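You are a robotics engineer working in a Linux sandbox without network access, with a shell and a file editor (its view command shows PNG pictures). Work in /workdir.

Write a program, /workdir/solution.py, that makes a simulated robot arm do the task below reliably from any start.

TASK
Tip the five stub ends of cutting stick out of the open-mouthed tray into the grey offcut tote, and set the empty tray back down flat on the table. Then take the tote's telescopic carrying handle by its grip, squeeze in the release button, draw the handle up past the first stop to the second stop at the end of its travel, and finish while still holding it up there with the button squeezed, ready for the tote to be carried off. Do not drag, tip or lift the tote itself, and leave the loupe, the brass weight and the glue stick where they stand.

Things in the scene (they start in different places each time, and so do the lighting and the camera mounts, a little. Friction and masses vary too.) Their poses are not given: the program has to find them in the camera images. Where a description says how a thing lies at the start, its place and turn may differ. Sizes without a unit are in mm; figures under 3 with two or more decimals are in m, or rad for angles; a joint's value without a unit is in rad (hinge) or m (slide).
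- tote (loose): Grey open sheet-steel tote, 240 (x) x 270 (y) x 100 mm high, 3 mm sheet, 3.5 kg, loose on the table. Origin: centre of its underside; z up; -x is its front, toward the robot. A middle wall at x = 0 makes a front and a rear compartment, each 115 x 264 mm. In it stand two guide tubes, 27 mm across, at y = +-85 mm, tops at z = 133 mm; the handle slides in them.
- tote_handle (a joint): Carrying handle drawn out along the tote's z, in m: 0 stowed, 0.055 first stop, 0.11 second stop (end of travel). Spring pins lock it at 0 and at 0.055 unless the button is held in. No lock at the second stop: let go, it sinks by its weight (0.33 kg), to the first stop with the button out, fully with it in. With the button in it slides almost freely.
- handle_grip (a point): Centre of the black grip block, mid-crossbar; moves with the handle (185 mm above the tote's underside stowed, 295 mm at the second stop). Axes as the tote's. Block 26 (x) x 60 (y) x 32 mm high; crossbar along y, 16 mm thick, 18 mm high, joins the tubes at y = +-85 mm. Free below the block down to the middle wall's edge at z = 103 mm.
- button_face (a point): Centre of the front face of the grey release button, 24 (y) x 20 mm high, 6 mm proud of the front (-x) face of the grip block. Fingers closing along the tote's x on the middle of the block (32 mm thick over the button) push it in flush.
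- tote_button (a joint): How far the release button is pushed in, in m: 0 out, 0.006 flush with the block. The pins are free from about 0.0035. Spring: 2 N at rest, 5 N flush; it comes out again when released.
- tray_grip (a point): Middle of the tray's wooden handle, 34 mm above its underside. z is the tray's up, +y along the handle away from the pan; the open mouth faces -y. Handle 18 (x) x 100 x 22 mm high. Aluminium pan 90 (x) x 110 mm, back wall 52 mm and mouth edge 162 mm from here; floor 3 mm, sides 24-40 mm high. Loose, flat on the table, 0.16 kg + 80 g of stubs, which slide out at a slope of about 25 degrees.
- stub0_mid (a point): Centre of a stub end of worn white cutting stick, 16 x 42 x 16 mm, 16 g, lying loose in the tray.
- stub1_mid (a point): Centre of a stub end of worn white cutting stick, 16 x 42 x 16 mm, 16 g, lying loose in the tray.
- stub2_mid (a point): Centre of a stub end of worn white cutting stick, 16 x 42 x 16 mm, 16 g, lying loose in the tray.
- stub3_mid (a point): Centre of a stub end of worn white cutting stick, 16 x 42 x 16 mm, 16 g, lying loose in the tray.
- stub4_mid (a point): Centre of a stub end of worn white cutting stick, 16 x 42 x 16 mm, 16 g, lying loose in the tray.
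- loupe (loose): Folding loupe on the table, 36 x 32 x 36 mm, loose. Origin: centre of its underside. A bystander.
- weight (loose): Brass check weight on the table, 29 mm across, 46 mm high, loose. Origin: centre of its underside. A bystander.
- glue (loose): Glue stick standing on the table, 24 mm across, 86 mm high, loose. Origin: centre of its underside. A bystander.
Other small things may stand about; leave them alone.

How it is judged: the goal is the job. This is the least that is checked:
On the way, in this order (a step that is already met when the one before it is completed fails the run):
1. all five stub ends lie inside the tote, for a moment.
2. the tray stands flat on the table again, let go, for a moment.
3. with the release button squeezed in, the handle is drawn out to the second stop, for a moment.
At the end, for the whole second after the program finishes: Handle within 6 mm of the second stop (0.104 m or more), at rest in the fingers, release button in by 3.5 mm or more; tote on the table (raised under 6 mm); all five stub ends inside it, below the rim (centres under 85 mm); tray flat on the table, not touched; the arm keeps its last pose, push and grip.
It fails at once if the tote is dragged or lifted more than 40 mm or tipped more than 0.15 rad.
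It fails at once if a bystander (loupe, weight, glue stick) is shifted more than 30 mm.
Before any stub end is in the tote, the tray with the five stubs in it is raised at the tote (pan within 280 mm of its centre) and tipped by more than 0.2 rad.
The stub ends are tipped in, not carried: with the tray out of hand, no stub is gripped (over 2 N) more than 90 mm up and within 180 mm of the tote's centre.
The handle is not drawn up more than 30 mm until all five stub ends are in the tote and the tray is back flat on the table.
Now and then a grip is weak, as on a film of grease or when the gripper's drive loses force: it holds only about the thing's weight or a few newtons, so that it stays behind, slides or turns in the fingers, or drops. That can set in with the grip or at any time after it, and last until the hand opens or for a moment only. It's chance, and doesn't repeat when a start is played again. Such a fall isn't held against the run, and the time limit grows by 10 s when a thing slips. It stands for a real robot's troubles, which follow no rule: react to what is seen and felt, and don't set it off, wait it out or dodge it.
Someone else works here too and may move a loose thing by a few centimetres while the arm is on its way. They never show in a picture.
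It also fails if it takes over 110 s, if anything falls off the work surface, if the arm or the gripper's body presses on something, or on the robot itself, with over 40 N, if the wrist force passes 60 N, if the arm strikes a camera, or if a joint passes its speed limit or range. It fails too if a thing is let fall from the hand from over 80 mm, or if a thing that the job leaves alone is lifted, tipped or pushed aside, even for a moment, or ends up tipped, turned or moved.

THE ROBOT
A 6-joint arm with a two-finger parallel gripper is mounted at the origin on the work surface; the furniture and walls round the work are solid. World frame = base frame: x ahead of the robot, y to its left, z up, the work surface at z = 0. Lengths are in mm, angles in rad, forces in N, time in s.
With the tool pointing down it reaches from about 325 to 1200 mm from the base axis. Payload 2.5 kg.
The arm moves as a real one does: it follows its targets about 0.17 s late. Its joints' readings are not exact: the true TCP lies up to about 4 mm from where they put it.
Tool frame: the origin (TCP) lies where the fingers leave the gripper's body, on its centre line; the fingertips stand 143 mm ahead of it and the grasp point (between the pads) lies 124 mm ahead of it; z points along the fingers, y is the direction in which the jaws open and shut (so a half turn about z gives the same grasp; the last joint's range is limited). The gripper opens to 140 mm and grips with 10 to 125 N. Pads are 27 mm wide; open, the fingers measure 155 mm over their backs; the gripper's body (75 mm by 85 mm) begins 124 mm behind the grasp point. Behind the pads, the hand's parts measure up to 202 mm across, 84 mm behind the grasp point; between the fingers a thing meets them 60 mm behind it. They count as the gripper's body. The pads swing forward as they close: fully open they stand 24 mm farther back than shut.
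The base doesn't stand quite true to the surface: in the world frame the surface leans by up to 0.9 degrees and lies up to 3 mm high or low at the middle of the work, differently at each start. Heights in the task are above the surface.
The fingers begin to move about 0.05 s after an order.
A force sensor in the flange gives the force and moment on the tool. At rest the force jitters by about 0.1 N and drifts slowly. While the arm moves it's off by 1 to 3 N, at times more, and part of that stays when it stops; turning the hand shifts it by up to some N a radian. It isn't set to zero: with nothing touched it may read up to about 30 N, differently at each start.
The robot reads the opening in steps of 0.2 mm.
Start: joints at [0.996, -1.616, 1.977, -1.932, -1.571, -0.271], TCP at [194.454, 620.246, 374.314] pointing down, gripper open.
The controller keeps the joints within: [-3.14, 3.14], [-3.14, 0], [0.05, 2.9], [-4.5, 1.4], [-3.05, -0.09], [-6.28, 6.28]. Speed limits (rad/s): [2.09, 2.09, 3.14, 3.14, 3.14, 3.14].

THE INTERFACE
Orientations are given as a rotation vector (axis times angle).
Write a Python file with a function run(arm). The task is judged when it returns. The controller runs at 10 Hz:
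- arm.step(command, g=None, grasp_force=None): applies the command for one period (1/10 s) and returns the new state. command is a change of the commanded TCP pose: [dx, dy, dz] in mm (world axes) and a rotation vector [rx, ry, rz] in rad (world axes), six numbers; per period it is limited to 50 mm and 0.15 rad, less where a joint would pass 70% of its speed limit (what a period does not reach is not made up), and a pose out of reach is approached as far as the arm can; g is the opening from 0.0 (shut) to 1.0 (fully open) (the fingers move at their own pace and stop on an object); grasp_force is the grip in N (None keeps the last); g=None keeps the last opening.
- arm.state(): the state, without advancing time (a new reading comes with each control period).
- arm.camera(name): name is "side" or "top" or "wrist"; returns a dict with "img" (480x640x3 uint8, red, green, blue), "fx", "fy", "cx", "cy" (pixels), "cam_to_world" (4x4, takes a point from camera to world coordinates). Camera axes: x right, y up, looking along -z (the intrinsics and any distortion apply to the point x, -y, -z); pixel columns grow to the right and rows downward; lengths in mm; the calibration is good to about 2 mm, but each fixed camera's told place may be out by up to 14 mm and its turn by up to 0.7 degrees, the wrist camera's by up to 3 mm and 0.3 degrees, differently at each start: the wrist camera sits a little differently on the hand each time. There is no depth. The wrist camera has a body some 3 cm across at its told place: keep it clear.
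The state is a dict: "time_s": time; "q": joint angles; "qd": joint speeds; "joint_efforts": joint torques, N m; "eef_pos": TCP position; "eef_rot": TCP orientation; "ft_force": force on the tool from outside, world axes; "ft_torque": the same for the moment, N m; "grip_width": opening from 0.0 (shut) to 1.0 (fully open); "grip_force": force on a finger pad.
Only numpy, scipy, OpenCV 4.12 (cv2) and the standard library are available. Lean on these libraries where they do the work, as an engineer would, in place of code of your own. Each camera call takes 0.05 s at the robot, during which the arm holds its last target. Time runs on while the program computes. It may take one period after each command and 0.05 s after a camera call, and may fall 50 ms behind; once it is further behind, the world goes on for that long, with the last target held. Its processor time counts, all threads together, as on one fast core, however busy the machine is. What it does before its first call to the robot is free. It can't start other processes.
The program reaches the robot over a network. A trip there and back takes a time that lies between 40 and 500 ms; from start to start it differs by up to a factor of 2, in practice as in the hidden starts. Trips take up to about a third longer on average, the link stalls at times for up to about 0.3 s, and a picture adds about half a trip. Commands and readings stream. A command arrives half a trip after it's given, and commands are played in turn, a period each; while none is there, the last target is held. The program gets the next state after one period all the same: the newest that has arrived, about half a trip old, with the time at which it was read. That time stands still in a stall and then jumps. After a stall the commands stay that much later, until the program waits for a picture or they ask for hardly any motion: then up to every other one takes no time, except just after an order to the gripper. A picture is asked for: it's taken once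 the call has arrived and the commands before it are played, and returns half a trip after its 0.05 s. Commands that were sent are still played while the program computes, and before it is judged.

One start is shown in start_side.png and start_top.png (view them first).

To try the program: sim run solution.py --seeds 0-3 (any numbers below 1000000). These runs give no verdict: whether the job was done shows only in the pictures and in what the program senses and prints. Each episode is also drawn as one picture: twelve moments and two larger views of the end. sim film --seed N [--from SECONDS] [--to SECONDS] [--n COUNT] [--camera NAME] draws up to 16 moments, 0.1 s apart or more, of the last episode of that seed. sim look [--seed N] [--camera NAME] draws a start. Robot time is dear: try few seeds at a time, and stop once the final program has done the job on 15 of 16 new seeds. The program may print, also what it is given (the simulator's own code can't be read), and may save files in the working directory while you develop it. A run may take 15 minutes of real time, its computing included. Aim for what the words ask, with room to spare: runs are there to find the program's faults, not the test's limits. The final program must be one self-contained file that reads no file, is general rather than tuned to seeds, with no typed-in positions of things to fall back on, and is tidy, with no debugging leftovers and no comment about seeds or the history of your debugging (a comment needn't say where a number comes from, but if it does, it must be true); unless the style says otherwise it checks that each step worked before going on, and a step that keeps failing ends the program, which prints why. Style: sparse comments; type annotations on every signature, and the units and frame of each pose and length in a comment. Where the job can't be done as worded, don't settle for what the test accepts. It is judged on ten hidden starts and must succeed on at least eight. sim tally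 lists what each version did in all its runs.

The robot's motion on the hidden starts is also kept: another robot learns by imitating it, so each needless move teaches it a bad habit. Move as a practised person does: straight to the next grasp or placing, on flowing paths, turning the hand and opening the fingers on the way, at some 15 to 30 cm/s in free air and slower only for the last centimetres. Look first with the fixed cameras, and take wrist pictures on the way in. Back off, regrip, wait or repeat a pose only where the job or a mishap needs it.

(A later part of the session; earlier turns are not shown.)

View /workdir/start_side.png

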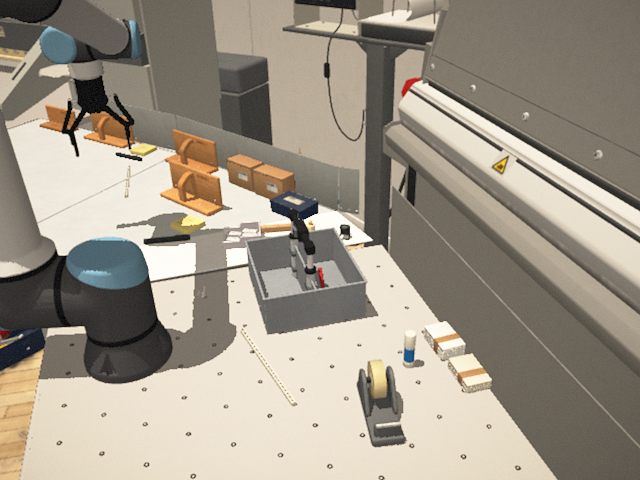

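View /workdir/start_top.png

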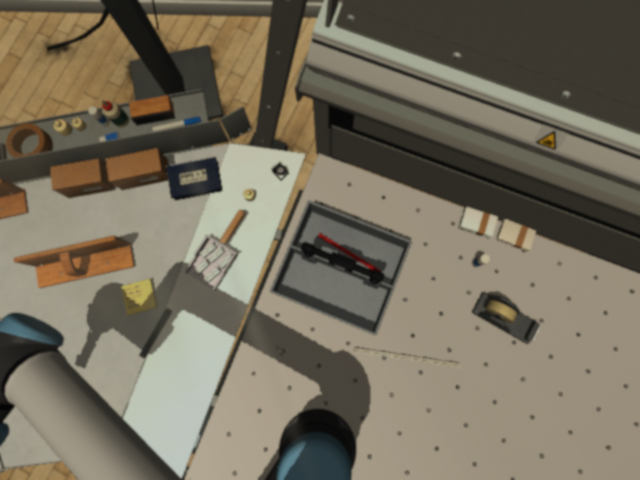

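```bash
cd /workdir; python3 - <<'E'
s=open('solution.py').read()
i=s.index("    def look(self) -> View:")
s=s[:i]
s=s.replace('''        self.camera_shift = 0.0     # mm along tool y, from the wrist camera's told place to its true one
        self.mount = (np.eye(3), np.zeros(3))
''','''        view, tool = View(arm.camera("wrist")), attitude(self.pose).as_matrix()
        self.camera_rot = tool.T @ view.rot                     # tool axes
        self.camera_pos = tool.T @ (view.pos - self.pose[:3])   # mm from the grasp point, tool axes
        self.camera_error = self.sideways_error(view)           # mm along tool y, true less told
        self.camera_pos[1] += self.camera_error

    def sideways_error(self, view: View) -> float:
        """The wrist camera's offset along the jaws (mm), from where it shows the two open pads."""
        offsets = np.arange(-7, 7.01, 0.1)
        y, z = np.meshgrid(offsets, np.arange(-30, -10, 2.0))
        edges = []
        for side in (-1, 1):
            pad = np.stack([np.full_like(y, 13.5), y + side * self.width / 2, z], -1)
            light = view.sample(LIGHT, *np.moveaxis(self.pose[:3] + pad @ attitude(self.pose).as_matrix().T, -1, 0))
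            darkening = np.maximum(-side * np.gradient(np.exp(light).mean(0)), 0) ** 3
            edges.append(offsets @ darkening / (darkening.sum() + 1e-12))
        print("fingers", np.round(edges, 2))
        return -float(np.mean(edges)) if abs(edges[1] - edges[0]) < 4 else 0.0
''')
s+='''    def look(self) -> View:
        view = View(self.arm.camera("wrist"))
        self.state = self.arm.state()
        view.pos = view.pos + self.camera_error * view.rot @ self.camera_rot[1]
        return view

    def as_from(self, view: View, pose: Array) -> View:
        """A wrist picture as if taken at another hand pose."""
        moved, tool = copy.copy(view), attitude(pose).as_matrix()
        moved.rot, moved.pos = tool @ self.camera_rot, pose[:3] + tool @ self.camera_pos
        return moved


# ---------------------------------------------------------------- the job

class Job:
    """The steps of the task, with the latest poses of the tray and the tote."""

    def __init__(self, arm: Any) -> None:
        top = View(arm.camera("top"))
        self.hand = Hand(arm)
        (self.tray, tray_score), (self.tote, tote_score) = find_tray(top), find_tote(top)
        print("top", self.tray, tray_score, self.tote, tote_score)
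        if tray_score < 0.35 or tote_score < 0.3:
            raise Failure("the top camera does not show the tray and the tote")

    def tray_grasp(self, tray: Array) -> Array:
        """Hand pose on the tray's handle, with the wrist camera over the pan."""
        return np.r_[point_on(tray, TRAY_HOLD), self.hand.heading_for(tray[3] - np.pi / 2), 0.0]

    def pick_tray(self) -> None:
        hand = self.hand
        grasp = self.tray_grasp(self.tray)
        hand.follow([at_height(grasp, CARRY_Z), raised(grasp, 95)], opening=50)
        view = hand.look()
        self.tray, score = TRAY.track(view, self.tray, 66, 0.3)
        print("tray", hand.state["time_s"], self.tray, score, pan_clutter(view, self.tray))
        grasp = self.tray_grasp(self.tray)
        hand.descend([raised(grasp, 75), raised(grasp, 35), grasp], 0.4)
        print("width", hand.grip(70))
        print("heft", self.heft())

    def heft(self) -> bool:
        """Ease the tray off the table; True as soon as the pan's weight is felt."""
        hand = self.hand
        start, free = hand.pose, hand.wrench[3:]
        axis = attitude(start).apply([0, -1, 0])
        felt = 0
        for k in range(1, 20):
            hand.step(raised(start, min(6.0 * k, 36.0)))
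            rise = hand.measured()[2] - start[2]
            print(" ", rise, (hand.wrench[3:] - free) @ axis)
            felt = felt + 1 if rise > 2 and (hand.wrench[3:] - free) @ axis > 0.09 else 0
            if felt == 2:
                return True
            if rise > 30 and not felt:
                break
        return False

    def pour_poses(self) -> tuple[Array, Array]:
        """Hand poses for sighting the tote and for pouring, across its front left corner."""
        lip = point_on(self.tote, POUR_SPOT)
        for slant in np.linspace(0.55, 1.05, 11):
            heading = self.hand.heading_for(self.tote[3] - slant)
            sight = np.r_[lip[:2] - 185 * np.array([np.cos(heading), np.sin(heading)]), CARRY_Z, heading, CARRY_TILT]
            if np.hypot(*sight[:2]) > 380:
                break
        pour = np.r_[lip, heading, POUR_TILT]
        pour[:3] -= attitude(pour).apply(MOUTH)
        return sight, pour

    def tray_in_hand(self, view: View) -> tuple[float, float, float]:
        """How far the pan has sagged in the fingers (rad), the fit's score and the clutter in the pan."""
        fits = []
        near = lattice([-2, 0, 2], np.arange(-8, 9, 2), [-8, -4, 0, 4, 8], [0])
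        for sag in np.arange(-0.06, 0.7, 0.06):
            held = self.hand.as_from(view, np.r_[TRAY_HOLD, -np.pi / 2, -sag])
            scores = TRAY.score(held, near, 2.0)
            fits.append((scores.max(), sag, near[scores.argmax()], held))
        _, sag, tray, held = max(fits, key=lambda fit: fit[0])
        tray, score = TRAY.polish(held, tray, (1.0, 1.0), True)
        print("in hand", sag, tray, score, pan_clutter(held, tray))
        return sag, score, pan_clutter(held, tray)

    def pour(self) -> None:
        hand = self.hand
        sight, _ = self.pour_poses()
        hand.follow([raised(hand.pose, 30), at_height(hand.pose, CARRY_Z), sight])
        view = hand.look()
        self.tray_in_hand(view)
        self.tote, score = TOTE[0.0].track(view, at_height(self.tote, self.tray[2]), 66, 0.24, free_z=False)
        print("tote", hand.state["time_s"], self.tote, score)
        sight, pour = self.pour_poses()
        hand.follow([np.r_[sight[:4], -0.1], pour], brake=0.6)
        hand.wait(lambda: False, 4)
        self.tray_in_hand(hand.look())

    def put_tray_back(self) -> None:
        hand = self.hand
        sight, _ = self.pour_poses()
        place = self.tray_grasp(self.tray)
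        hand.follow([np.r_[sight[:2], CARRY_Z + 10, sight[3], 0.0], at_height(place, CARRY_Z), raised(place, 60), place], brake=1.0)
        hand.wait(lambda: hand.arrived(3))
        hand.step(hand.pose, 50)
        view = hand.look()
        tray, score = TRAY.track(view, self.tray, 12, 0.06)
        print("placed", tray - self.tray, score, pan_clutter(view, tray), hand.width)

    def block_grasp(self, drawn: float) -> Array:
        return np.r_[point_on(self.tote, [0, 0, BLOCK_Z + drawn]), self.hand.heading_for(self.tote[3] + np.pi / 2, np.pi), 0.0]

    def draw_handle(self) -> None:
        hand = self.hand
        sight = raised(self.block_grasp(0), 80)
        hand.follow([raised(hand.pose, 60), at_height(hand.pose, sight[2] + 10), sight], opening=60)
        self.tote, score = TOTE[0.0].track(hand.look(), self.tote, 60, 0.24)
        print("tote", hand.state["time_s"], self.tote, score)
        grasp = self.block_grasp(0)
        hand.descend([raised(grasp, 65), raised(grasp, 30), grasp], 0.5)
        hand.wait(hand.arrived)
        print("width", hand.grip(25))
        hand.wait(lambda: False, 3)
        hand.follow([raised(grasp, 104)], 120)
        for _ in range(10):
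            hand.step(raised(hand.pose, 0.8))
        hand.wait(lambda: False, 8)
        hand.look()


def run(arm: Any) -> None:
    try:
        job = Job(arm)
        job.pick_tray()
        job.pour()
        job.put_tray_back()
        job.draw_handle()
    except Failure as failure:
        print(f"Stopped: {failure}")
'''
s=s.replace("from collections.abc","import copy\nfrom collections.abc")
open('solution.py','w').write(s)
E
cat > dev/tail.py <<'E'

_run=run
def run(arm):
    import pickle,os,glob
    np.set_printoptions(precision=2,suppress=True,linewidth=200)
    class W:
        def __init__(s): s.log=[];s.pics=[]
        def state(s): return arm.state()
        def step(s,c,g=None,f=None):
            if 'HOOK' in globals(): c,g,f=HOOK(s,c,g,f)
            r=arm.step(c,g,f);s.log.append((np.array(c),g,f,r));return r
        def camera(s,n):
            r=arm.camera(n);s.pics.append((n,r,arm.state(),len(s.log)));return r
    w=W()
    try:_run(w)
    finally:
        k=len(glob.glob('/workdir/data/run_*'));pickle.dump((w.log,w.pics),open('/workdir/data/run_%03d.pkl'%k,'wb'));print('saved',k)
E
cat > dev/go.sh <<'E'
cd /workdir; cat solution.py dev/tail.py $2 > dev/cur.py; sim run dev/cur.py --seeds $1
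E
cat > dev/show.py <<'E'
import sys,pickle,numpy as np,cv2
from scipy.spatial.transform import Rotation as R
np.set_printoptions(precision=2,suppress=True,linewidth=200)
log,pics=pickle.load(open('data/run_%03d.pkl'%int(sys.argv[1]),'rb'))
ims=[c['img'][...,::-1] for n,c,s,k in pics[2:]]
ims+=[0*ims[0]]*(-len(ims)%3)
cv2.imwrite('dev/a.png',np.vstack([np.hstack(ims[i:i+3]) for i in range(0,len(ims),3)]))
if len(sys.argv)>2:
  z=0
  for i,(c,g,f,s) in enumerate(log):
    if float(sys.argv[2])<=s['time_s']<=float(sys.argv[3]):
      r=R.from_rotvec(s['eef_rot']);p=s['eef_pos']+r.apply([0,0,124])
      print('%.2f'%s['time_s'],'c',c[:3],g,'p',p,'F',r.inv().apply(s['ft_force']),'M',r.inv().apply(s['ft_torque']),'w %.1f gf %.1f'%(s['grip_width']*140,s['grip_force']),'PIC' if any(k==i+1 for *_,k in pics) else '')
E
sh dev/go.sh 0; python3 dev/show.py 0 4 40
```

View /workdir/dev/a.png

```text
seed 0: ran (31.23 s, 0.16 s of it while the program computed)
  peaks (forces smoothed over 0.04 s; joint_speed as a share of its limit): {'wrist_N': 18.11, 'joint_speed': 0.69}
  printed:
    fingers [ 5.28 -3.56]
    top [641.52 140.52   0.     3.9 ] 0.6373480558395386 [461.9  -96.45   0.    -1.13] 0.7044248580932617
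    tray 4.2667 [637.27 142.77   5.     3.92] 0.7100686728954315 1372.5
    width 15.57
      0.2272571322558008 0.020397326342655585
      0.22753291506943185 0.011079507135889408
      0.22678961366403882 -0.001225468194567053
      0.4022951876220162 0.4284060202610617
      1.9162363370095647 0.7832801801237421
      7.7430415819028156 0.7962872826478675
      12.953893316365438 0.7826520259005951
    heft True
    in hand 0.06 [-1.    1.   -4.    0.01] 0.593131810426712 1392.25
    tote 10.125 [456.9  -81.7    5.    -1.13] 0.1199617087841034
    in hand 0.18 [-1.    2.   -2.   -0.03] 0.4231901317834854 31.75
    placed [1.   0.75 0.5  0.  ] 0.6968464255332947 118.5 49.99699999999999
    tote 23.5083 [462.9  -92.2    4.5   -1.13] 0.6085593700408936
    width 25.084999999999997
    saved 0
seed 0 drawn, picture: /workdir/pics/film_4_0.png
1 run
4.38 c [-0.6   0.25 -2.04] None p [627.62 155.09 129.3 ] F [ 9.66 12.46 30.04] M [-0.71  0.21  0.12] w 50.0 gf 0.0 
4.47 c [-1.36  0.58 -5.55] None p [627.71 155.05 129.1 ] F [ 9.81 12.27 30.47] M [-0.7   0.24  0.13] w 50.0 gf 0.0 
4.57 c [-1.55  0.65 -9.2 ] None p [627.74 155.03 129.02] F [ 9.47 12.35 30.  ] M [-0.71  0.22  0.12] w 50.0 gf 0.0 
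4.67 c [ -0.99   0.42 -12.92] None p [627.72 155.08 128.81] F [ 9.24 11.95 30.17] M [-0.72  0.21  0.13] w 50.0 gf 0.0 
4.74 c [ -0.08   0.04 -14.72] None p [627.49 155.2  128.03] F [ 9.53 12.06 29.49] M [-0.68  0.24  0.12] w 50.0 gf 0.0 
4.87 c [  0.     0.   -14.72] None p [626.7  155.55 124.35] F [ 9.09 12.05 28.92] M [-0.71  0.21  0.12] w 50.0 gf 0.0 
4.97 c [  0.     0.   -13.12] None p [625.54 156.08 117.75] F [ 9.35 12.44 28.65] M [-0.7   0.23  0.13] w 50.0 gf 0.0 
5.07 c [ 0.    0.   -9.51] None p [624.43 156.57 107.59] F [ 8.77 11.95 30.22] M [-0.71  0.25  0.13] w 50.0 gf 0.0 
5.17 c [ 0.   0.  -5.9] None p [623.77 156.83  94.65] F [ 8.73 10.31 30.21] M [-0.69  0.24  0.12] w 50.0 gf 0.0 
5.23 c [ 0.    0.   -2.32] None p [623.6  156.91  85.33] F [ 8.41 12.11 29.56] M [-0.7   0.21  0.13] w 50.0 gf 0.0 
5.36 c [0. 0. 0.] None p [623.42 156.95  68.02] F [ 9.62 12.5  29.28] M [-0.7   0.22  0.12] w 50.0 gf 0.0 
5.47 c [0. 0. 0.] None p [623.22 156.95  55.46] F [ 9.78 11.97 29.99] M [-0.7   0.23  0.13] w 50.0 gf 0.0 
5.56 c [0. 0. 0.] None p [623.1  156.95  47.56] F [ 9.24 12.63 29.59] M [-0.7   0.22  0.13] w 50.0 gf 0.0 
5.65 c [0. 0. 0.] None p [623.04 156.96  42.6 ] F [ 9.92 12.04 29.76] M [-0.69  0.22  0.13] w 50.0 gf 0.0 
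5.74 c [0. 0. 0.] 0.0 p [623.04 156.96  40.22] F [ 8.74 12.62 29.5 ] M [-0.7   0.22  0.13] w 50.0 gf 0.0 
5.86 c [0. 0. 0.] None p [623.12 156.96  39.28] F [ 9.43 12.72 29.75] M [-0.71  0.22  0.11] w 50.0 gf 0.0 
5.97 c [0. 0. 0.] None p [623.16 156.96  39.07] F [ 9.07 12.3  29.46] M [-0.7   0.21  0.11] w 50.0 gf 0.0 
6.07 c [0. 0. 0.] None p [623.17 156.97  39.02] F [ 9.28 12.58 29.5 ] M [-0.71  0.22  0.13] w 42.0 gf 0.0 
6.17 c [0. 0. 0.] None p [623.17 156.95  39.  ] F [10.55 15.08 24.  ] M [-1.41  0.25 -0.14] w 17.5 gf 13.9 
6.27 c [0. 0. 0.] None p [623.36 157.01  39.22] F [10.26 11.06 24.88] M [-0.47  0.84  0.06] w 15.6 gf 69.6 
6.37 c [0. 0. 0.] None p [623.36 157.02  39.23] F [10.51 11.18 24.92] M [-0.49  0.83  0.06] w 15.6 gf 69.6 
6.47 c [0. 0. 6.] None p [623.36 157.02  39.23] F [10.65 11.26 24.75] M [-0.49  0.81  0.05] w 15.6 gf 69.6 
6.56 c [0. 0. 6.] None p [623.36 157.02  39.23] F [10.24 11.21 25.25] M [-0.48  0.82  0.07] w 15.6 gf 69.6 
6.67 c [0. 0. 6.] None p [623.36 157.02  39.23] F [10.36 11.11 25.12] M [-0.49  0.83  0.06] w 15.6 gf 69.6 
6.77 c [0. 0. 6.] None p [623.25 157.04  39.4 ] F [ 9.71 13.05 30.8 ] M [-1.08  0.4   0.13] w 15.6 gf 69.0 
6.84 c [0. 0. 6.] None p [622.91 156.96  40.92] F [ 9.31 12.35 33.21] M [-0.7   0.04  0.13] w 15.6 gf 68.8 
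6.97 c [0. 0. 6.] None p [622.92 156.95  46.74] F [ 9.51 11.91 32.71] M [-0.73  0.03  0.13] w 15.6 gf 68.8 
7.06 c [0. 0. 0.] None p [622.98 156.95  51.95] F [ 9.49 12.16 32.51] M [-0.72  0.04  0.12] w 15.6 gf 68.8 
7.17 c [ 0.   -0.    3.87] None p [623.01 156.95  58.36] F [ 9.83 13.07 31.54] M [-0.73  0.03  0.13] w 15.6 gf 68.8 
7.27 c [-0.    0.   10.32] None p [623.02 156.95  64.33] F [10.12 12.47 33.04] M [-0.73  0.04  0.13] w 15.6 gf 68.8 
7.38 c [ 0.   0.  16.8] None p [623.1  156.96  70.52] F [ 8.89 12.95 32.09] M [-0.71  0.03  0.13] w 15.6 gf 68.8 
7.45 c [ 0.   -0.   23.27] None p [623.16 156.96  73.08] F [ 9.15 12.59 32.64] M [-0.75  0.    0.12] w 15.6 gf 68.8 
7.56 c [-0.    0.   26.45] None p [622.95 156.95  76.18] F [ 9.18 13.02 33.63] M [-0.75  0.03  0.13] w 15.6 gf 68.8 
7.67 c [-0.13 -0.02 26.45] None p [622.79 156.94  83.17] F [ 9.92 12.38 34.86] M [-0.74  0.04  0.13] w 15.6 gf 68.8 
7.77 c [-4.77 -0.77 21.72] None p [622.82 156.94  95.43] F [ 9.93 12.53 33.88] M [-0.73  0.02  0.14] w 15.6 gf 68.8 
7.88 c [-6.25 -0.71 11.44] None p [623.05 156.94 115.56] F [10.02 13.43 33.06] M [-0.71  0.04  0.12] w 15.6 gf 68.8 
7.96 c [-6.11 -0.26  7.4 ] None p [623.3  156.93 134.89] F [ 9.89 12.31 33.21] M [-0.7   0.05  0.12] w 15.6 gf 68.8 
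8.07 c [-5.99  0.23  5.41] None p [623.31 156.9  162.25] F [10.4  13.22 32.34] M [-0.83 -0.04  0.15] w 15.6 gf 68.8 
8.17 c [-5.94  0.75  4.16] None p [620.5  157.05 185.96] F [ 9.22 11.89 30.83] M [-0.82 -0.08  0.13] w 15.6 gf 68.8 
8.24 c [-5.99  1.29  3.29] None p [616.27 157.17 199.86] F [ 7.12 13.   30.75] M [-0.77 -0.1   0.11] w 15.6 gf 68.8 
8.32 c [-6.14  1.81  2.62] None p [610.86 157.32 210.01] F [ 5.73 12.17 31.46] M [-0.74 -0.16  0.1 ] w 15.6 gf 68.8 
8.46 c [-6.39  2.31  2.1 ] None p [599.49 157.64 222.41] F [ 3.49 12.18 31.53] M [-0.7  -0.35  0.06] w 15.6 gf 68.8 
8.56 c [-6.72  2.77  1.66] None p [591.27 157.93 228.18] F [ 0.55 11.27 31.81] M [-0.68 -0.45  0.05] w 15.6 gf 68.8 
8.66 c [-7.14  3.17  1.29] None p [583.05 158.16 232.57] F [-1.8   9.26 32.97] M [-0.64 -0.57  0.04] w 15.6 gf 68.8 
8.78 c [-7.64  3.5   0.98] None p [573.46 158.46 236.56] F [-5.99 10.13 31.37] M [-0.61 -0.74  0.01] w 15.6 gf 68.7 
8.88 c [-8.2   3.75  0.7 ] None p [565.23 158.73 239.29] F [-5.25  9.12 32.63] M [-0.59 -0.85 -0.01] w 15.6 gf 68.7 
8.97 c [-8.81  3.91  0.45] None p [556.99 159.   241.54] F [-6.8   6.58 29.71] M [-0.51 -0.95 -0.04] w 15.6 gf 68.7 
9.07 c [-9.45  3.97  0.23] None p [548.76 159.26 243.38] F [-8.18  6.03 29.81] M [-0.48 -1.07 -0.04] w 15.6 gf 68.7 
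9.17 c [-10.12   3.92   0.03] None p [541.21 159.5  244.8 ] F [-10.29   4.94  30.21] M [-0.43 -1.14 -0.07] w 15.6 gf 68.7 
9.27 c [-10.79   3.76  -0.16] None p [532.97 159.76 246.07] F [-11.96   3.2   29.2 ] M [-0.35 -1.23 -0.08] w 15.6 gf 68.7 
9.34 c [-10.71   3.27  -0.3 ] None p [526.8  159.96 246.87] F [-12.94   2.35  29.33] M [-0.31 -1.33 -0.11] w 15.6 gf 68.7 
9.45 c [-8.38  2.24 -0.32] None p [517.89 160.24 247.81] F [-12.86   0.75  28.05] M [-0.27 -1.4  -0.11] w 15.6 gf 68.7 
9.53 c [-5.59  1.34 -0.25] None p [511.02 160.45 248.37] F [-13.8   -1.13  29.11] M [-0.2  -1.46 -0.1 ] w 15.6 gf 68.7 
9.67 c [-2.89  0.64 -0.14] None p [500.09 160.79 249.05] F [-12.68  -3.35  27.32] M [-0.14 -1.5  -0.13] w 15.6 gf 68.7 PIC
10.33 c [-0.46 -0.68  0.43] None p [474.91 161.47 249.76] F [-13.63  -7.95  27.82] M [ 0.05 -1.65 -0.13] w 15.6 gf 68.7 
10.40 c [-1.16 -2.84  0.97] None p [474.87 161.46 249.76] F [-13.56  -7.69  27.53] M [ 0.05 -1.68 -0.13] w 15.6 gf 68.7 
10.53 c [-1.77 -6.66  1.15] None p [474.85 161.45 249.76] F [-13.49  -7.8   27.65] M [ 0.04 -1.68 -0.12] w 15.6 gf 68.7 
10.62 c [ -2.33 -11.61   0.85] None p [474.78 161.61 249.73] F [-13.37  -7.93  27.43] M [ 0.07 -1.67 -0.12] w 15.6 gf 68.7 
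10.71 c [ -2.62 -15.63   0.  ] None p [474.59 162.   249.7 ] F [-13.25  -7.96  27.55] M [ 0.08 -1.67 -0.14] w 15.6 gf 68.7 
10.82 c [ -2.55 -17.02  -1.01] None p [473.99 162.69 249.51] F [-12.61  -7.45  28.17] M [ 0.07 -1.63 -0.11] w 15.6 gf 68.7 
10.93 c [ -2.49 -17.91  -1.99] None p [472.76 162.44 248.99] F [-11.53  -8.    29.81] M [ 0.03 -1.46 -0.12] w 15.6 gf 68.7 
11.03 c [ -2.43 -18.48  -2.93] None p [471.46 160.54 248.34] F [-9.71 -7.92 29.44] M [ 0.04 -1.21 -0.09] w 15.6 gf 68.7 
11.11 c [ -2.38 -18.82  -3.86] None p [470.14 157.28 247.58] F [-7.41 -7.45 31.6 ] M [ 0.03 -0.9  -0.06] w 15.6 gf 68.7 
11.22 c [ -2.32 -18.98  -4.75] None p [468.28 150.79 246.34] F [-5.41 -7.68 32.11] M [ 0.02 -0.47 -0.07] w 15.6 gf 68.7 
11.33 c [ -2.26 -19.    -5.61] None p [466.72 143.39 245.11] F [-1.58 -6.68 33.43] M [ 0.   -0.05 -0.04] w 15.6 gf 68.7 
11.43 c [ -2.   -17.19  -5.82] None p [465.44 136.4  244.  ] F [ 2.33 -8.14 35.36] M [ 0.01  0.28 -0.05] w 15.6 gf 68.7 
11.53 c [ -1.61 -14.07  -5.29] None p [463.99 127.48 242.64] F [ 4.33 -7.45 34.11] M [ 0.01  0.68 -0.01] w 15.6 gf 68.7 
11.57 c [ -1.24 -10.99  -4.47] None p [463.47 123.9  242.12] F [ 4.92 -7.81 34.1 ] M [ 0.02  0.84 -0.  ] w 15.6 gf 68.7 
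11.72 c [-0.89 -7.98 -3.44] None p [461.78 111.23 240.3 ] F [ 9.94 -7.76 33.58] M [0.02 1.37 0.03] w 15.6 gf 68.8 
11.82 c [-0.56 -5.02 -2.25] None p [460.83 102.39 239.16] F [12.82 -7.07 33.62] M [-0.    1.73  0.07] w 15.6 gf 68.8 
11.93 c [-0.25 -2.22 -1.02] None p [460.08  93.75 238.27] F [15.09 -8.3  32.8 ] M [-0.01  2.02  0.08] w 15.6 gf 68.8 
12.02 c [0. 0. 0.] None p [459.63  87.57 237.73] F [17.67 -7.55 33.14] M [-0.02  2.23  0.12] w 15.6 gf 68.8 
12.10 c [0. 0. 0.] None p [459.32  83.04 237.38] F [17.95 -7.43 32.54] M [0.01 2.35 0.12] w 15.6 gf 69.3 
12.18 c [0. 0. 0.] None p [459.09  79.65 237.14] F [18.11 -7.57 31.89] M [-0.03  2.49  0.13] w 15.6 gf 69.1 
12.32 c [0. 0. 0.] None p [458.85  76.31 236.9 ] F [19.05 -7.36 32.25] M [-0.02  2.53  0.11] w 15.6 gf 69.2 PIC
12.91 c [-4.27  2.08  0.72] None p [458.74  74.96 236.92] F [18.85 -7.39 31.78] M [-0.02  2.49  0.12] w 15.6 gf 69.2 
12.97 c [-4.99  2.81  0.86] None p [458.74  74.96 236.92] F [18.64 -7.39 32.09] M [-0.02  2.49  0.13] w 15.6 gf 69.2 
13.10 c [-7.42  5.02  1.34] None p [458.74  74.96 236.92] F [18.84 -7.61 32.3 ] M [0.01 2.48 0.13] w 15.6 gf 69.2 
13.20 c [-8.36  7.11  1.62] None p [458.88  75.09 237.  ] F [18.59 -7.65 31.42] M [0.05 2.52 0.12] w 15.6 gf 69.2 
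13.28 c [-7.63  8.26  1.64] None p [458.84  75.54 237.05] F [19.56 -7.05 31.91] M [0.03 2.51 0.11] w 15.6 gf 69.2 
13.39 c [-6.6   9.13  1.62] None p [458.98  76.24 237.25] F [18.6  -7.61 31.93] M [0.07 2.49 0.12] w 15.6 gf 69.2 
13.50 c [-5.48  9.84  1.6 ] None p [459.15  77.57 237.6 ] F [17.93 -5.41 32.66] M [0.   2.45 0.11] w 15.6 gf 69.1 
13.60 c [-4.29 10.38  1.59] None p [459.3   79.32 237.96] F [17.83 -4.09 33.21] M [-0.09  2.38  0.1 ] w 15.6 gf 69.1 
13.69 c [-3.05 10.76  1.57] None p [459.48  81.14 238.22] F [15.88 -2.56 33.21] M [-0.18  2.3   0.1 ] w 15.6 gf 69.1 
13.78 c [-1.8  10.96  1.55] None p [459.68  82.89 238.38] F [15.82 -1.13 31.95] M [-0.25  2.24  0.11] w 15.6 gf 69.1 
13.89 c [-0.56 10.98  1.53] None p [459.99  85.22 238.44] F [15.94  0.91 33.34] M [-0.31  2.17  0.1 ] w 15.6 gf 69.2 
14.01 c [ 0.66 10.84  1.51] None p [460.24  87.61 238.33] F [15.04  2.8  32.29] M [-0.37  2.12  0.11] w 15.6 gf 69.2 
14.09 c [ 1.82 10.55  1.49] None p [460.36  89.32 238.23] F [15.23  4.86 31.8 ] M [-0.42  2.07  0.12] w 15.6 gf 69.2 
14.17 c [ 2.92 10.1   1.47] None p [460.42  90.86 238.18] F [14.34  5.89 32.03] M [-0.43  2.03  0.11] w 15.6 gf 69.2 
14.30 c [3.92 9.53 1.45] None p [460.53  93.57 238.4 ] F [15.06  7.59 32.29] M [-0.52  2.01  0.13] w 15.6 gf 69.2 
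14.40 c [4.81 8.83 1.43] None p [460.71  95.56 238.9 ] F [15.6   6.97 32.35] M [-0.55  1.96  0.14] w 15.6 gf 69.2 
14.50 c [5.58 8.04 1.41] None p [461.08  97.56 239.65] F [15.83 10.5  30.9 ] M [-0.61  1.95  0.14] w 15.6 gf 69.2 
14.60 c [6.22 7.18 1.39] None p [461.61  99.59 240.5 ] F [17.15 11.06 30.71] M [-0.62  1.92  0.16] w 15.6 gf 69.2 
14.71 c [6.72 6.25 1.37] None p [462.32 101.88 241.41] F [18.31 11.15 29.9 ] M [-0.66  1.94  0.19] w 15.6 gf 69.2 
14.80 c [7.07 5.29 1.35] None p [462.98 103.88 242.11] F [18.8  11.55 28.98] M [-0.66  1.93  0.18] w 15.6 gf 69.2 
14.88 c [7.28 4.32 1.33] None p [463.63 105.74 242.72] F [20.37 10.98 30.02] M [-0.69  1.92  0.2 ] w 15.6 gf 69.2 
15.01 c [7.35 3.36 1.31] None p [464.65 108.59 243.57] F [21.65 11.42 28.6 ] M [-0.69  1.92  0.21] w 15.6 gf 69.2 
15.07 c [7.28 2.43 1.29] None p [465.15 109.92 243.95] F [22.09 12.46 27.18] M [-0.67  1.92  0.23] w 15.6 gf 69.2 
15.20 c [7.08 1.55 1.26] None p [466.31 112.95 244.79] F [22.82 11.83 27.59] M [-0.67  1.89  0.24] w 15.6 gf 69.2 
15.30 c [6.76 0.74 1.24] None p [467.2  115.22 245.38] F [24.54 11.25 27.42] M [-0.64  1.91  0.26] w 15.6 gf 69.1 
15.38 c [6.34 0.02 1.22] None p [467.95 117.09 245.85] F [24.44 10.53 26.91] M [-0.61  1.9   0.25] w 15.6 gf 69.1 
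15.50 c [ 5.84 -0.6   1.2 ] None p [469.   119.71 246.48] F [25.33 10.25 26.03] M [-0.59  1.9   0.27] w 15.6 gf 69.1 
15.60 c [ 5.26 -1.1   1.17] None p [469.94 121.89 247.01] F [25.94  9.62 26.17] M [-0.56  1.88  0.28] w 15.6 gf 69.1 
15.69 c [ 4.64 -1.49  1.15] None p [470.79 123.96 247.47] F [27.44  8.6  26.86] M [-0.54  1.87  0.29] w 15.6 gf 69.1 
15.80 c [ 3.98 -1.74  1.12] None p [471.87 126.39 248.02] F [28.85  6.74 25.97] M [-0.47  1.84  0.26] w 15.6 gf 69.1 
15.89 c [ 3.33 -1.85  1.1 ] None p [472.83 128.46 248.47] F [28.92  5.96 26.54] M [-0.43  1.8   0.28] w 15.6 gf 69.1 
15.97 c [ 2.7  -1.82  1.08] None p [473.76 130.37 248.89] F [29.6   3.83 26.39] M [-0.39  1.78  0.28] w 15.6 gf 69.2 
16.09 c [ 2.11 -1.65  1.05] None p [475.18 133.07 249.47] F [29.32  2.52 26.08] M [-0.32  1.73  0.28] w 15.6 gf 69.2 
16.19 c [ 1.61 -1.33  1.03] None p [476.52 135.42 250.  ] F [28.93  1.51 27.23] M [-0.28  1.64  0.28] w 15.6 gf 69.2 
16.30 c [ 1.23 -0.87  1.01] None p [478.12 138.02 250.55] F [27.56 -0.41 27.91] M [-0.21  1.57  0.26] w 15.6 gf 69.2 
16.40 c [ 1.03 -0.24  0.99] None p [479.78 140.46 251.05] F [25.75 -3.21 27.79] M [-0.16  1.51  0.26] w 15.6 gf 69.2 
16.49 c [1.12 0.59 0.98] None p [481.47 142.75 251.53] F [26.73 -4.57 28.2 ] M [-0.1   1.42  0.24] w 15.6 gf 69.2 
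16.60 c [1.84 1.8  0.99] None p [483.7  145.47 252.1 ] F [24.7  -6.08 28.58] M [-0.05  1.32  0.22] w 15.6 gf 69.2 
16.69 c [5.9  4.6  1.11] None p [485.79 147.8  252.57] F [23.27 -8.85 29.37] M [-0.01  1.19  0.2 ] w 15.6 gf 69.2 
16.77 c [11.27  3.65  0.22] None p [488.04 150.05 253.01] F [22.28 -8.92 29.29] M [0.01 1.11 0.19] w 15.6 gf 69.2 
16.87 c [ 6.75  0.35 -0.22] None p [490.99 152.65 253.51] F [21.82 -9.15 29.68] M [0.06 1.   0.17] w 15.6 gf 69.2 
17.00 c [ 5.64 -0.3  -0.28] None p [497.   156.88 254.25] F [ 18.1  -10.59  30.55] M [0.07 0.71 0.15] w 15.6 gf 69.2 
17.08 c [ 5.11 -0.55 -0.31] None p [503.57 160.19 254.72] F [ 16.1  -10.99  29.38] M [0.08 0.52 0.15] w 15.6 gf 69.1 
17.20 c [ 4.91 -0.61 -0.4 ] None p [517.03 164.32 255.24] F [ 15.65 -11.65  31.71] M [0.17 0.48 0.13] w 15.6 gf 69.1 
17.28 c [ 4.91 -0.61 -0.57] None p [526.01 166.03 255.3 ] F [ 15.13 -12.51  31.38] M [0.16 0.44 0.12] w 15.6 gf 69.1 
17.39 c [ 4.9  -0.61 -0.76] None p [534.95 166.83 255.25] F [ 16.5  -10.72  31.91] M [0.1  0.45 0.12] w 15.6 gf 69.1 
17.49 c [ 4.9  -0.61 -0.97] None p [541.39 166.72 255.02] F [17.67 -9.92 32.82] M [0.04 0.44 0.12] w 15.6 gf 69.1 
17.60 c [ 4.9  -0.61 -1.21] None p [547.32 166.27 254.66] F [18.26 -8.99 33.32] M [-0.    0.45  0.14] w 15.6 gf 69.1 
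17.70 c [ 4.9  -0.61 -1.49] None p [552.41 165.73 254.21] F [18.03 -7.68 31.7 ] M [-0.03  0.49  0.15] w 15.6 gf 69.1 
17.80 c [ 4.9  -0.61 -1.81] None p [557.38 165.13 253.59] F [20.04 -5.07 30.78] M [-0.1   0.5   0.16] w 15.6 gf 69.1 
17.88 c [ 4.9  -0.61 -2.19] None p [561.08 164.68 252.99] F [20.93 -4.17 32.55] M [-0.15  0.51  0.17] w 15.6 gf 69.1 
18.00 c [ 4.9  -0.61 -2.64] None p [567.23 163.91 251.74] F [20.73 -3.26 31.95] M [-0.22  0.52  0.19] w 15.6 gf 69.1 
18.11 c [ 4.9  -0.61 -3.2 ] None p [572.55 163.25 250.36] F [20.31 -0.57 32.  ] M [-0.3   0.51  0.18] w 15.6 gf 69.1 
18.16 c [ 4.9  -0.61 -3.92] None p [575.01 162.94 249.58] F [19.81  0.47 32.58] M [-0.33  0.52  0.19] w 15.6 gf 69.1 
18.27 c [ 4.9  -0.61 -4.89] None p [580.74 162.22 247.46] F [19.76  2.99 31.59] M [-0.4   0.49  0.2 ] w 15.6 gf 69.1 
18.38 c [ 4.9  -0.61 -6.29] None p [585.65 161.61 245.24] F [20.3   4.8  30.01] M [-0.43  0.48  0.19] w 15.6 gf 69.1 
18.49 c [ 4.88 -0.61 -8.59] None p [591.39 160.9  242.05] F [18.57  6.06 31.45] M [-0.51  0.45  0.19] w 15.6 gf 69.1 
18.58 c [  4.79  -0.6  -13.37] None p [595.9  160.34 238.98] F [18.12  6.99 31.03] M [-0.56  0.4   0.2 ] w 15.6 gf 69.1 
18.69 c [  3.21  -0.4  -23.7 ] None p [601.23 159.68 234.46] F [16.58  8.58 31.68] M [-0.59  0.36  0.18] w 15.6 gf 69.1 
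18.80 c [  0.07  -0.01 -25.95] None p [606.57 159.02 228.71] F [16.17 10.29 30.71] M [-0.62  0.3   0.16] w 15.6 gf 69.1 
18.88 c [  0.     0.   -23.33] None p [610.7  158.51 222.89] F [14.17 11.88 30.61] M [-0.67  0.25  0.15] w 15.6 gf 69.1 
18.98 c [  0.    -0.   -20.67] None p [615.68 157.91 213.01] F [11.61 11.47 30.97] M [-0.69  0.21  0.14] w 15.6 gf 69.1 
19.11 c [  0.   0. -18.] None p [620.97 157.28 191.83] F [10.03 11.32 30.32] M [-0.75  0.1   0.11] w 15.6 gf 69.1 
19.21 c [  0.     0.   -15.33] None p [622.87 157.03 168.91] F [10.07 12.07 30.39] M [-0.73  0.08  0.12] w 15.6 gf 69.1 
19.30 c [  0.     0.   -12.67] None p [623.33 156.96 147.15] F [10.51 11.16 31.71] M [-0.7   0.11  0.12] w 15.6 gf 69.1 
19.38 c [  0.   0. -10.] None p [623.41 156.94 130.32] F [ 9.55 11.67 33.26] M [-0.73  0.1   0.12] w 15.6 gf 69.1 
19.45 c [ 0.    0.   -7.33] None p [623.38 156.94 114.75] F [10.63 12.46 31.51] M [-0.72  0.09  0.13] w 15.6 gf 69.1 
19.57 c [ 0.    0.   -4.66] None p [623.28 156.93  91.97] F [ 8.8  12.73 31.8 ] M [-0.73  0.09  0.13] w 15.6 gf 69.1 
19.70 c [ 0.    0.   -2.09] None p [623.16 156.93  73.28] F [ 8.9  12.16 32.83] M [-0.7   0.1   0.12] w 15.6 gf 69.1 
19.80 c [0. 0. 0.] None p [623.11 156.93  61.35] F [10.09 12.51 32.11] M [-0.73  0.09  0.11] w 15.6 gf 69.1 
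19.91 c [0. 0. 0.] None p [623.01 156.94  51.4 ] F [ 9.13 12.05 31.92] M [-0.73  0.09  0.12] w 15.6 gf 69.1 
19.95 c [0. 0. 0.] None p [622.99 156.94  48.4 ] F [ 9.13 11.59 31.52] M [-0.72  0.11  0.11] w 15.6 gf 69.1 
20.10 c [0. 0. 0.] None p [622.96 156.93  41.37] F [ 8.56 11.9  29.61] M [-0.66  0.19  0.1 ] w 15.6 gf 69.4 
20.19 c [0. 0. 0.] 0.35714285714285715 p [623.27 156.9   39.97] F [ 8.06 11.08 24.92] M [-0.39  0.53 -0.06] w 15.6 gf 69.8 PIC
20.78 c [0.   0.   4.09] 0.42857142857142855 p [623.21 156.95  38.99] F [ 9.17 12.44 29.81] M [-0.71  0.22  0.12] w 50.0 gf 0.0 
20.88 c [ 0.    0.   10.42] None p [623.21 156.95  38.99] F [ 8.95 12.43 29.53] M [-0.72  0.22  0.11] w 50.0 gf 0.0 
20.98 c [ 0.    0.   16.81] None p [623.21 156.95  38.99] F [ 9.17 12.57 29.83] M [-0.71  0.2   0.12] w 50.0 gf 0.0 
21.07 c [ 0.   0.  23.2] None p [623.1  156.95  39.64] F [ 8.85 12.75 30.32] M [-0.7   0.23  0.12] w 59.9 gf 0.0 
21.14 c [ 0.    0.   26.27] None p [623.03 156.94  41.58] F [ 9.75 12.76 30.35] M [-0.71  0.22  0.13] w 60.0 gf 0.0 
21.28 c [ 0.    0.   26.27] None p [622.99 156.93  53.13] F [10.5  13.45 30.6 ] M [-0.72  0.23  0.14] w 60.0 gf 0.0 
21.35 c [ 0.    0.   26.27] None p [623.06 156.93  62.63] F [ 9.02 12.17 30.46] M [-0.7   0.22  0.11] w 60.0 gf 0.0 
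21.48 c [-0.44 -0.63 26.22] None p [623.37 156.93  87.48] F [ 9.27 11.98 30.07] M [-0.71  0.23  0.14] w 60.0 gf 0.0 
21.57 c [-6.29 -9.03 23.3 ] None p [623.65 156.93 109.64] F [10.03 13.61 30.96] M [-0.72  0.23  0.13] w 60.0 gf 0.0 
21.68 c [-10.95 -15.71  15.98] None p [623.86 156.94 139.59] F [10.08 13.36 30.11] M [-0.72  0.21  0.12] w 60.0 gf 0.0 
21.75 c [-12.44 -17.86  10.5 ] None p [623.87 156.88 157.  ] F [10.73 14.   29.97] M [-0.73  0.23  0.13] w 60.0 gf 0.0 
21.85 c [-12.94 -18.58   7.25] None p [623.2  155.81 183.02] F [ 7.91 14.7  27.88] M [-0.86  0.24  0.13] w 60.0 gf 0.0 
21.98 c [-13.15 -18.88   5.18] None p [617.6  147.55 212.63] F [ 9.25 13.07 28.17] M [-0.87  0.21  0.11] w 60.0 gf 0.0 
22.08 c [-13.26 -19.03   3.74] None p [607.73 133.34 231.96] F [ 6.55 13.03 28.29] M [-0.81  0.16  0.11] w 60.0 gf 0.0 
22.15 c [-13.31 -19.1    2.67] None p [600.18 122.55 240.74] F [ 7.27 13.42 30.2 ] M [-0.77  0.15  0.1 ] w 60.0 gf 0.0 
22.15 c [-13.34 -19.15   1.84] None p [600.18 122.55 240.74] F [ 7.27 13.42 30.2 ] M [-0.77  0.15  0.1 ] w 60.0 gf 0.0 
22.38 c [-13.35 -19.17   1.18] None p [572.07  82.44 258.45] F [ 4.79 14.33 29.33] M [-0.73  0.03  0.08] w 60.0 gf 0.0 
22.45 c [-13.36 -19.18   0.63] None p [563.39  70.04 261.77] F [ 4.24 11.04 28.97] M [-0.38  0.09  0.06] w 60.0 gf 0.0 
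22.58 c [-13.37 -19.18   0.17] None p [554.84  58.34 264.24] F [ 3.01 13.32 29.62] M [-0.88 -0.06  0.06] w 60.0 gf 0.0 
22.67 c [-12.31 -17.67  -0.2 ] None p [547.74  48.15 265.71] F [ 1.61 12.58 29.48] M [-0.81 -0.1   0.04] w 60.0 gf 0.0 
22.77 c [ -9.11 -13.08  -0.34] None p [535.34  30.11 267.83] F [ 0.75 10.62 30.04] M [-0.69 -0.1   0.05] w 60.0 gf 0.0 
22.88 c [-5.84 -8.38 -0.29] None p [522.61  11.63 269.43] F [-1.43 12.49 30.17] M [-0.64 -0.13  0.03] w 60.0 gf 0.0 
22.95 c [-2.81 -4.03 -0.16] None p [512.75  -2.59 270.23] F [ 0.34 11.19 29.64] M [-0.62 -0.14  0.  ] w 60.0 gf 0.0 PIC
23.66 c [ 0.65 -1.15 -1.75] None p [457.28 -81.21 270.02] F [-4.22  5.56 30.07] M [-0.43 -0.23 -0.03] w 60.0 gf 0.0 
23.76 c [ 1.59 -2.78 -4.82] None p [457.01 -81.56 270.  ] F [-4.72  5.49 29.77] M [-0.44 -0.23  0.  ] w 60.0 gf 0.0 
23.84 c [ 2.06 -3.61 -8.42] None p [456.94 -81.65 269.99] F [-4.66  5.52 29.54] M [-0.44 -0.26 -0.03] w 60.0 gf 0.0 
23.94 c [  1.54  -2.7  -12.6 ] None p [457.05 -81.91 269.71] F [-5.33  5.63 29.31] M [-0.46 -0.24 -0.03] w 60.0 gf 0.0 
24.04 c [  0.15  -0.26 -14.72] None p [457.58 -82.8  268.33] F [-4.53  6.35 29.86] M [-0.48 -0.26 -0.02] w 60.0 gf 0.0 
24.06 c [ -0.    -0.   -13.42] None p [457.73 -83.05 267.93] F [-4.55  6.07 30.25] M [-0.48 -0.24 -0.02] w 60.0 gf 0.0 
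24.06 c [  0.     0.   -10.53] None p [457.73 -83.05 267.93] F [-4.55  6.07 30.25] M [-0.48 -0.24 -0.02] w 60.0 gf 0.0 
24.36 c [ 0.    0.   -7.63] None p [461.83 -90.26 249.14] F [-4.24  5.76 30.33] M [-0.4  -0.27 -0.03] w 60.0 gf 0.0 
24.47 c [-0.    0.   -4.74] None p [462.34 -91.38 244.25] F [-3.95  5.68 29.74] M [-0.43 -0.22 -0.02] w 60.0 gf 0.0 
24.56 c [-0.   -0.   -1.87] None p [462.88 -91.96 240.63] F [-4.68  6.17 27.54] M [-0.46 -0.27 -0.04] w 60.0 gf 0.0 
24.66 c [0. 0. 0.] None p [463.06 -92.22 230.71] F [-4.74  6.79 28.72] M [-0.42 -0.24 -0.02] w 60.0 gf 0.0 
24.76 c [0. 0. 0.] None p [463.03 -92.26 218.73] F [-3.7   6.2  30.47] M [-0.46 -0.24 -0.03] w 60.0 gf 0.0 
24.84 c [0. 0. 0.] None p [462.95 -92.23 209.58] F [-5.85  5.25 30.31] M [-0.43 -0.25 -0.02] w 60.0 gf 0.0 
24.96 c [0. 0. 0.] None p [462.88 -92.2  199.59] F [-4.58  6.28 30.27] M [-0.45 -0.25 -0.02] w 60.0 gf 0.0 
25.06 c [0. 0. 0.] None p [462.82 -92.16 193.94] F [-4.87  5.45 30.03] M [-0.44 -0.23 -0.03] w 60.0 gf 0.0 
25.16 c [0. 0. 0.] None p [462.81 -92.15 191.01] F [-4.47  5.29 29.8 ] M [-0.44 -0.25 -0.02] w 60.0 gf 0.0 
25.27 c [0. 0. 0.] None p [462.84 -92.18 189.89] F [-4.48  5.39 30.12] M [-0.45 -0.25 -0.02] w 60.0 gf 0.0 
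25.36 c [0. 0. 0.] 0.0 p [462.87 -92.19 189.62] F [-4.76  5.85 29.96] M [-0.45 -0.24 -0.03] w 60.0 gf 0.0 
25.47 c [0. 0. 0.] None p [462.89 -92.2  189.52] F [-4.75  5.76 29.69] M [-0.45 -0.25 -0.04] w 60.0 gf 0.0 
25.56 c [0. 0. 0.] None p [462.89 -92.2  189.5 ] F [-4.61  6.08 30.03] M [-0.44 -0.24 -0.03] w 60.0 gf 0.0 
25.62 c [0. 0. 0.] None p [462.89 -92.21 189.5 ] F [-4.54  5.55 29.67] M [-0.44 -0.26 -0.02] w 50.0 gf 0.0 
25.77 c [0. 0. 0.] None p [463.09 -92.45 189.75] F [-5.01  1.77 29.41] M [ 0.33 -0.28 -0.11] w 25.1 gf 30.3 
25.83 c [0. 0. 0.] None p [463.11 -92.46 189.76] F [-4.58  2.14 28.15] M [ 0.32 -0.21 -0.13] w 25.1 gf 30.6 
25.94 c [0. 0. 0.] None p [463.11 -92.46 189.76] F [-4.5   2.33 28.48] M [ 0.31 -0.19 -0.12] w 25.1 gf 30.6 
26.04 c [0. 0. 0.] None p [463.11 -92.46 189.76] F [-4.4   2.35 27.97] M [ 0.3  -0.19 -0.11] w 25.1 gf 30.6 
26.16 c [0. 0. 0.] None p [463.11 -92.47 189.76] F [-4.35  2.37 28.5 ] M [ 0.31 -0.21 -0.12] w 25.1 gf 30.6 
26.25 c [-0.    0.    1.75] None p [463.11 -92.46 189.76] F [-4.85  2.5  28.17] M [ 0.29 -0.19 -0.12] w 25.1 gf 30.6 
26.35 c [ 0.   -0.    4.46] None p [463.11 -92.46 189.76] F [-4.67  2.43 28.15] M [ 0.32 -0.23 -0.11] w 25.1 gf 30.6 
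26.45 c [-0.   0.   7.2] None p [463.11 -92.46 189.76] F [-4.49  2.52 28.34] M [ 0.29 -0.2  -0.11] w 25.1 gf 30.6 
26.55 c [ 0.   -0.    9.94] None p [463.09 -92.44 189.83] F [-6.53 -0.63 33.82] M [ 1.28 -0.91 -0.11] w 25.1 gf 30.1 
26.66 c [ 0.    0.   11.46] None p [463.04 -92.42 191.07] F [-6.88  0.18 33.23] M [ 1.36 -0.93 -0.12] w 25.1 gf 30.1 
26.77 c [ 0.    0.   11.46] None p [463.03 -92.44 194.85] F [-6.31 -1.55 34.49] M [ 1.5  -0.88 -0.1 ] w 25.1 gf 30.1 
26.85 c [ 0.    0.   11.46] None p [463.03 -92.46 199.76] F [-4.73 -0.59 34.58] M [ 1.58 -0.77 -0.13] w 25.1 gf 30.0 
26.92 c [ 0.    0.   11.46] None p [463.03 -92.49 205.  ] F [-5.78 -0.84 34.82] M [ 1.59 -0.61 -0.15] w 25.1 gf 30.0 
26.92 c [ 0.    0.   11.46] None p [463.03 -92.49 205.  ] F [-5.78 -0.84 34.82] M [ 1.59 -0.61 -0.15] w 25.1 gf 30.0 
27.12 c [0.   0.   9.94] None p [463.01 -92.6  226.42] F [-3.73 -1.55 34.65] M [ 1.65  0.12 -0.13] w 25.1 gf 30.0 
27.23 c [0.  0.  7.2] None p [463.01 -92.67 237.45] F [-1.34 -0.29 32.82] M [ 1.24  0.76 -0.14] w 25.1 gf 30.0 
27.33 c [0.   0.   4.46] None p [462.98 -92.69 244.46] F [-2.88 -2.28 34.85] M [ 1.93  0.4  -0.15] w 25.1 gf 29.9 
27.46 c [0.   0.   1.75] None p [462.89 -92.57 252.98] F [-3.02 -1.71 34.18] M [ 1.83  0.15 -0.11] w 25.1 gf 30.0 
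27.54 c [0.  0.  0.8] None p [462.89 -92.62 261.21] F [-2.67 -1.81 34.22] M [ 1.72  0.55 -0.11] w 25.1 gf 30.0 
27.66 c [0.  0.  0.8] None p [462.88 -92.68 273.03] F [-0.99 -1.06 33.51] M [ 1.65  0.98 -0.12] w 25.1 gf 30.0 
27.75 c [0.  0.  0.8] None p [462.86 -92.71 280.93] F [ 0.32 -1.87 32.86] M [ 1.72  1.18 -0.14] w 25.1 gf 30.0 
27.82 c [0.  0.  0.8] None p [462.86 -92.73 285.45] F [-0.48 -1.53 33.03] M [ 1.66  1.12 -0.13] w 25.1 gf 30.0 
27.91 c [0.  0.  0.8] None p [462.85 -92.66 289.77] F [-1.06 -1.96 33.27] M [ 1.54  0.95 -0.12] w 25.1 gf 30.0 
28.05 c [0.  0.  0.8] None p [462.83 -92.64 293.08] F [-1.04 -1.46 32.85] M [ 1.63  0.82 -0.12] w 25.1 gf 30.0 
28.17 c [0.  0.  0.8] None p [462.83 -92.62 294.41] F [-2.02 -1.34 33.22] M [ 1.71  0.69 -0.12] w 25.1 gf 30.1 
28.25 c [0.  0.  0.8] None p [462.82 -92.62 295.16] F [-1.39 -1.77 33.94] M [ 1.73  0.68 -0.13] w 25.1 gf 30.1 
28.36 c [0.  0.  0.8] None p [462.82 -92.62 296.06] F [-1.86 -1.56 33.15] M [ 1.73  0.67 -0.11] w 25.1 gf 30.1 
28.42 c [0.  0.  0.8] None p [462.82 -92.62 296.53] F [-1.27 -1.24 32.87] M [ 1.73  0.68 -0.13] w 25.1 gf 30.1 
28.42 c [0. 0. 0.] None p [462.82 -92.62 296.53] F [-1.27 -1.24 32.87] M [ 1.73  0.68 -0.13] w 25.1 gf 30.1 
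28.42 c [0. 0. 0.] None p [462.82 -92.62 296.53] F [-1.27 -1.24 32.87] M [ 1.73  0.68 -0.13] w 25.1 gf 30.1 
28.73 c [0. 0. 0.] None p [462.81 -92.62 299.07] F [-2.   -1.35 33.75] M [ 1.71  0.69 -0.14] w 25.1 gf 30.1 
28.86 c [0. 0. 0.] None p [462.79 -92.58 299.96] F [-4.32 -0.94 38.02] M [ 1.69 -0.1  -0.12] w 25.1 gf 29.7 
28.97 c [0. 0. 0.] None p [462.57 -92.2  300.04] F [-6.31  0.42 43.79] M [ 1.26 -0.71 -0.04] w 25.1 gf 29.1 
29.01 c [0. 0. 0.] None p [462.49 -92.1  300.07] F [-6.62  0.91 45.16] M [ 1.19 -0.84 -0.04] w 25.1 gf 29.0 
29.15 c [0. 0. 0.] None p [462.32 -91.93 300.1 ] F [-6.51  0.86 47.06] M [ 1.1  -0.94 -0.03] w 25.1 gf 28.8 
29.25 c [0. 0. 0.] None p [462.29 -91.9  300.11] F [-6.17  1.61 47.22] M [ 1.11 -0.96 -0.05] w 25.1 gf 28.8 PIC
```

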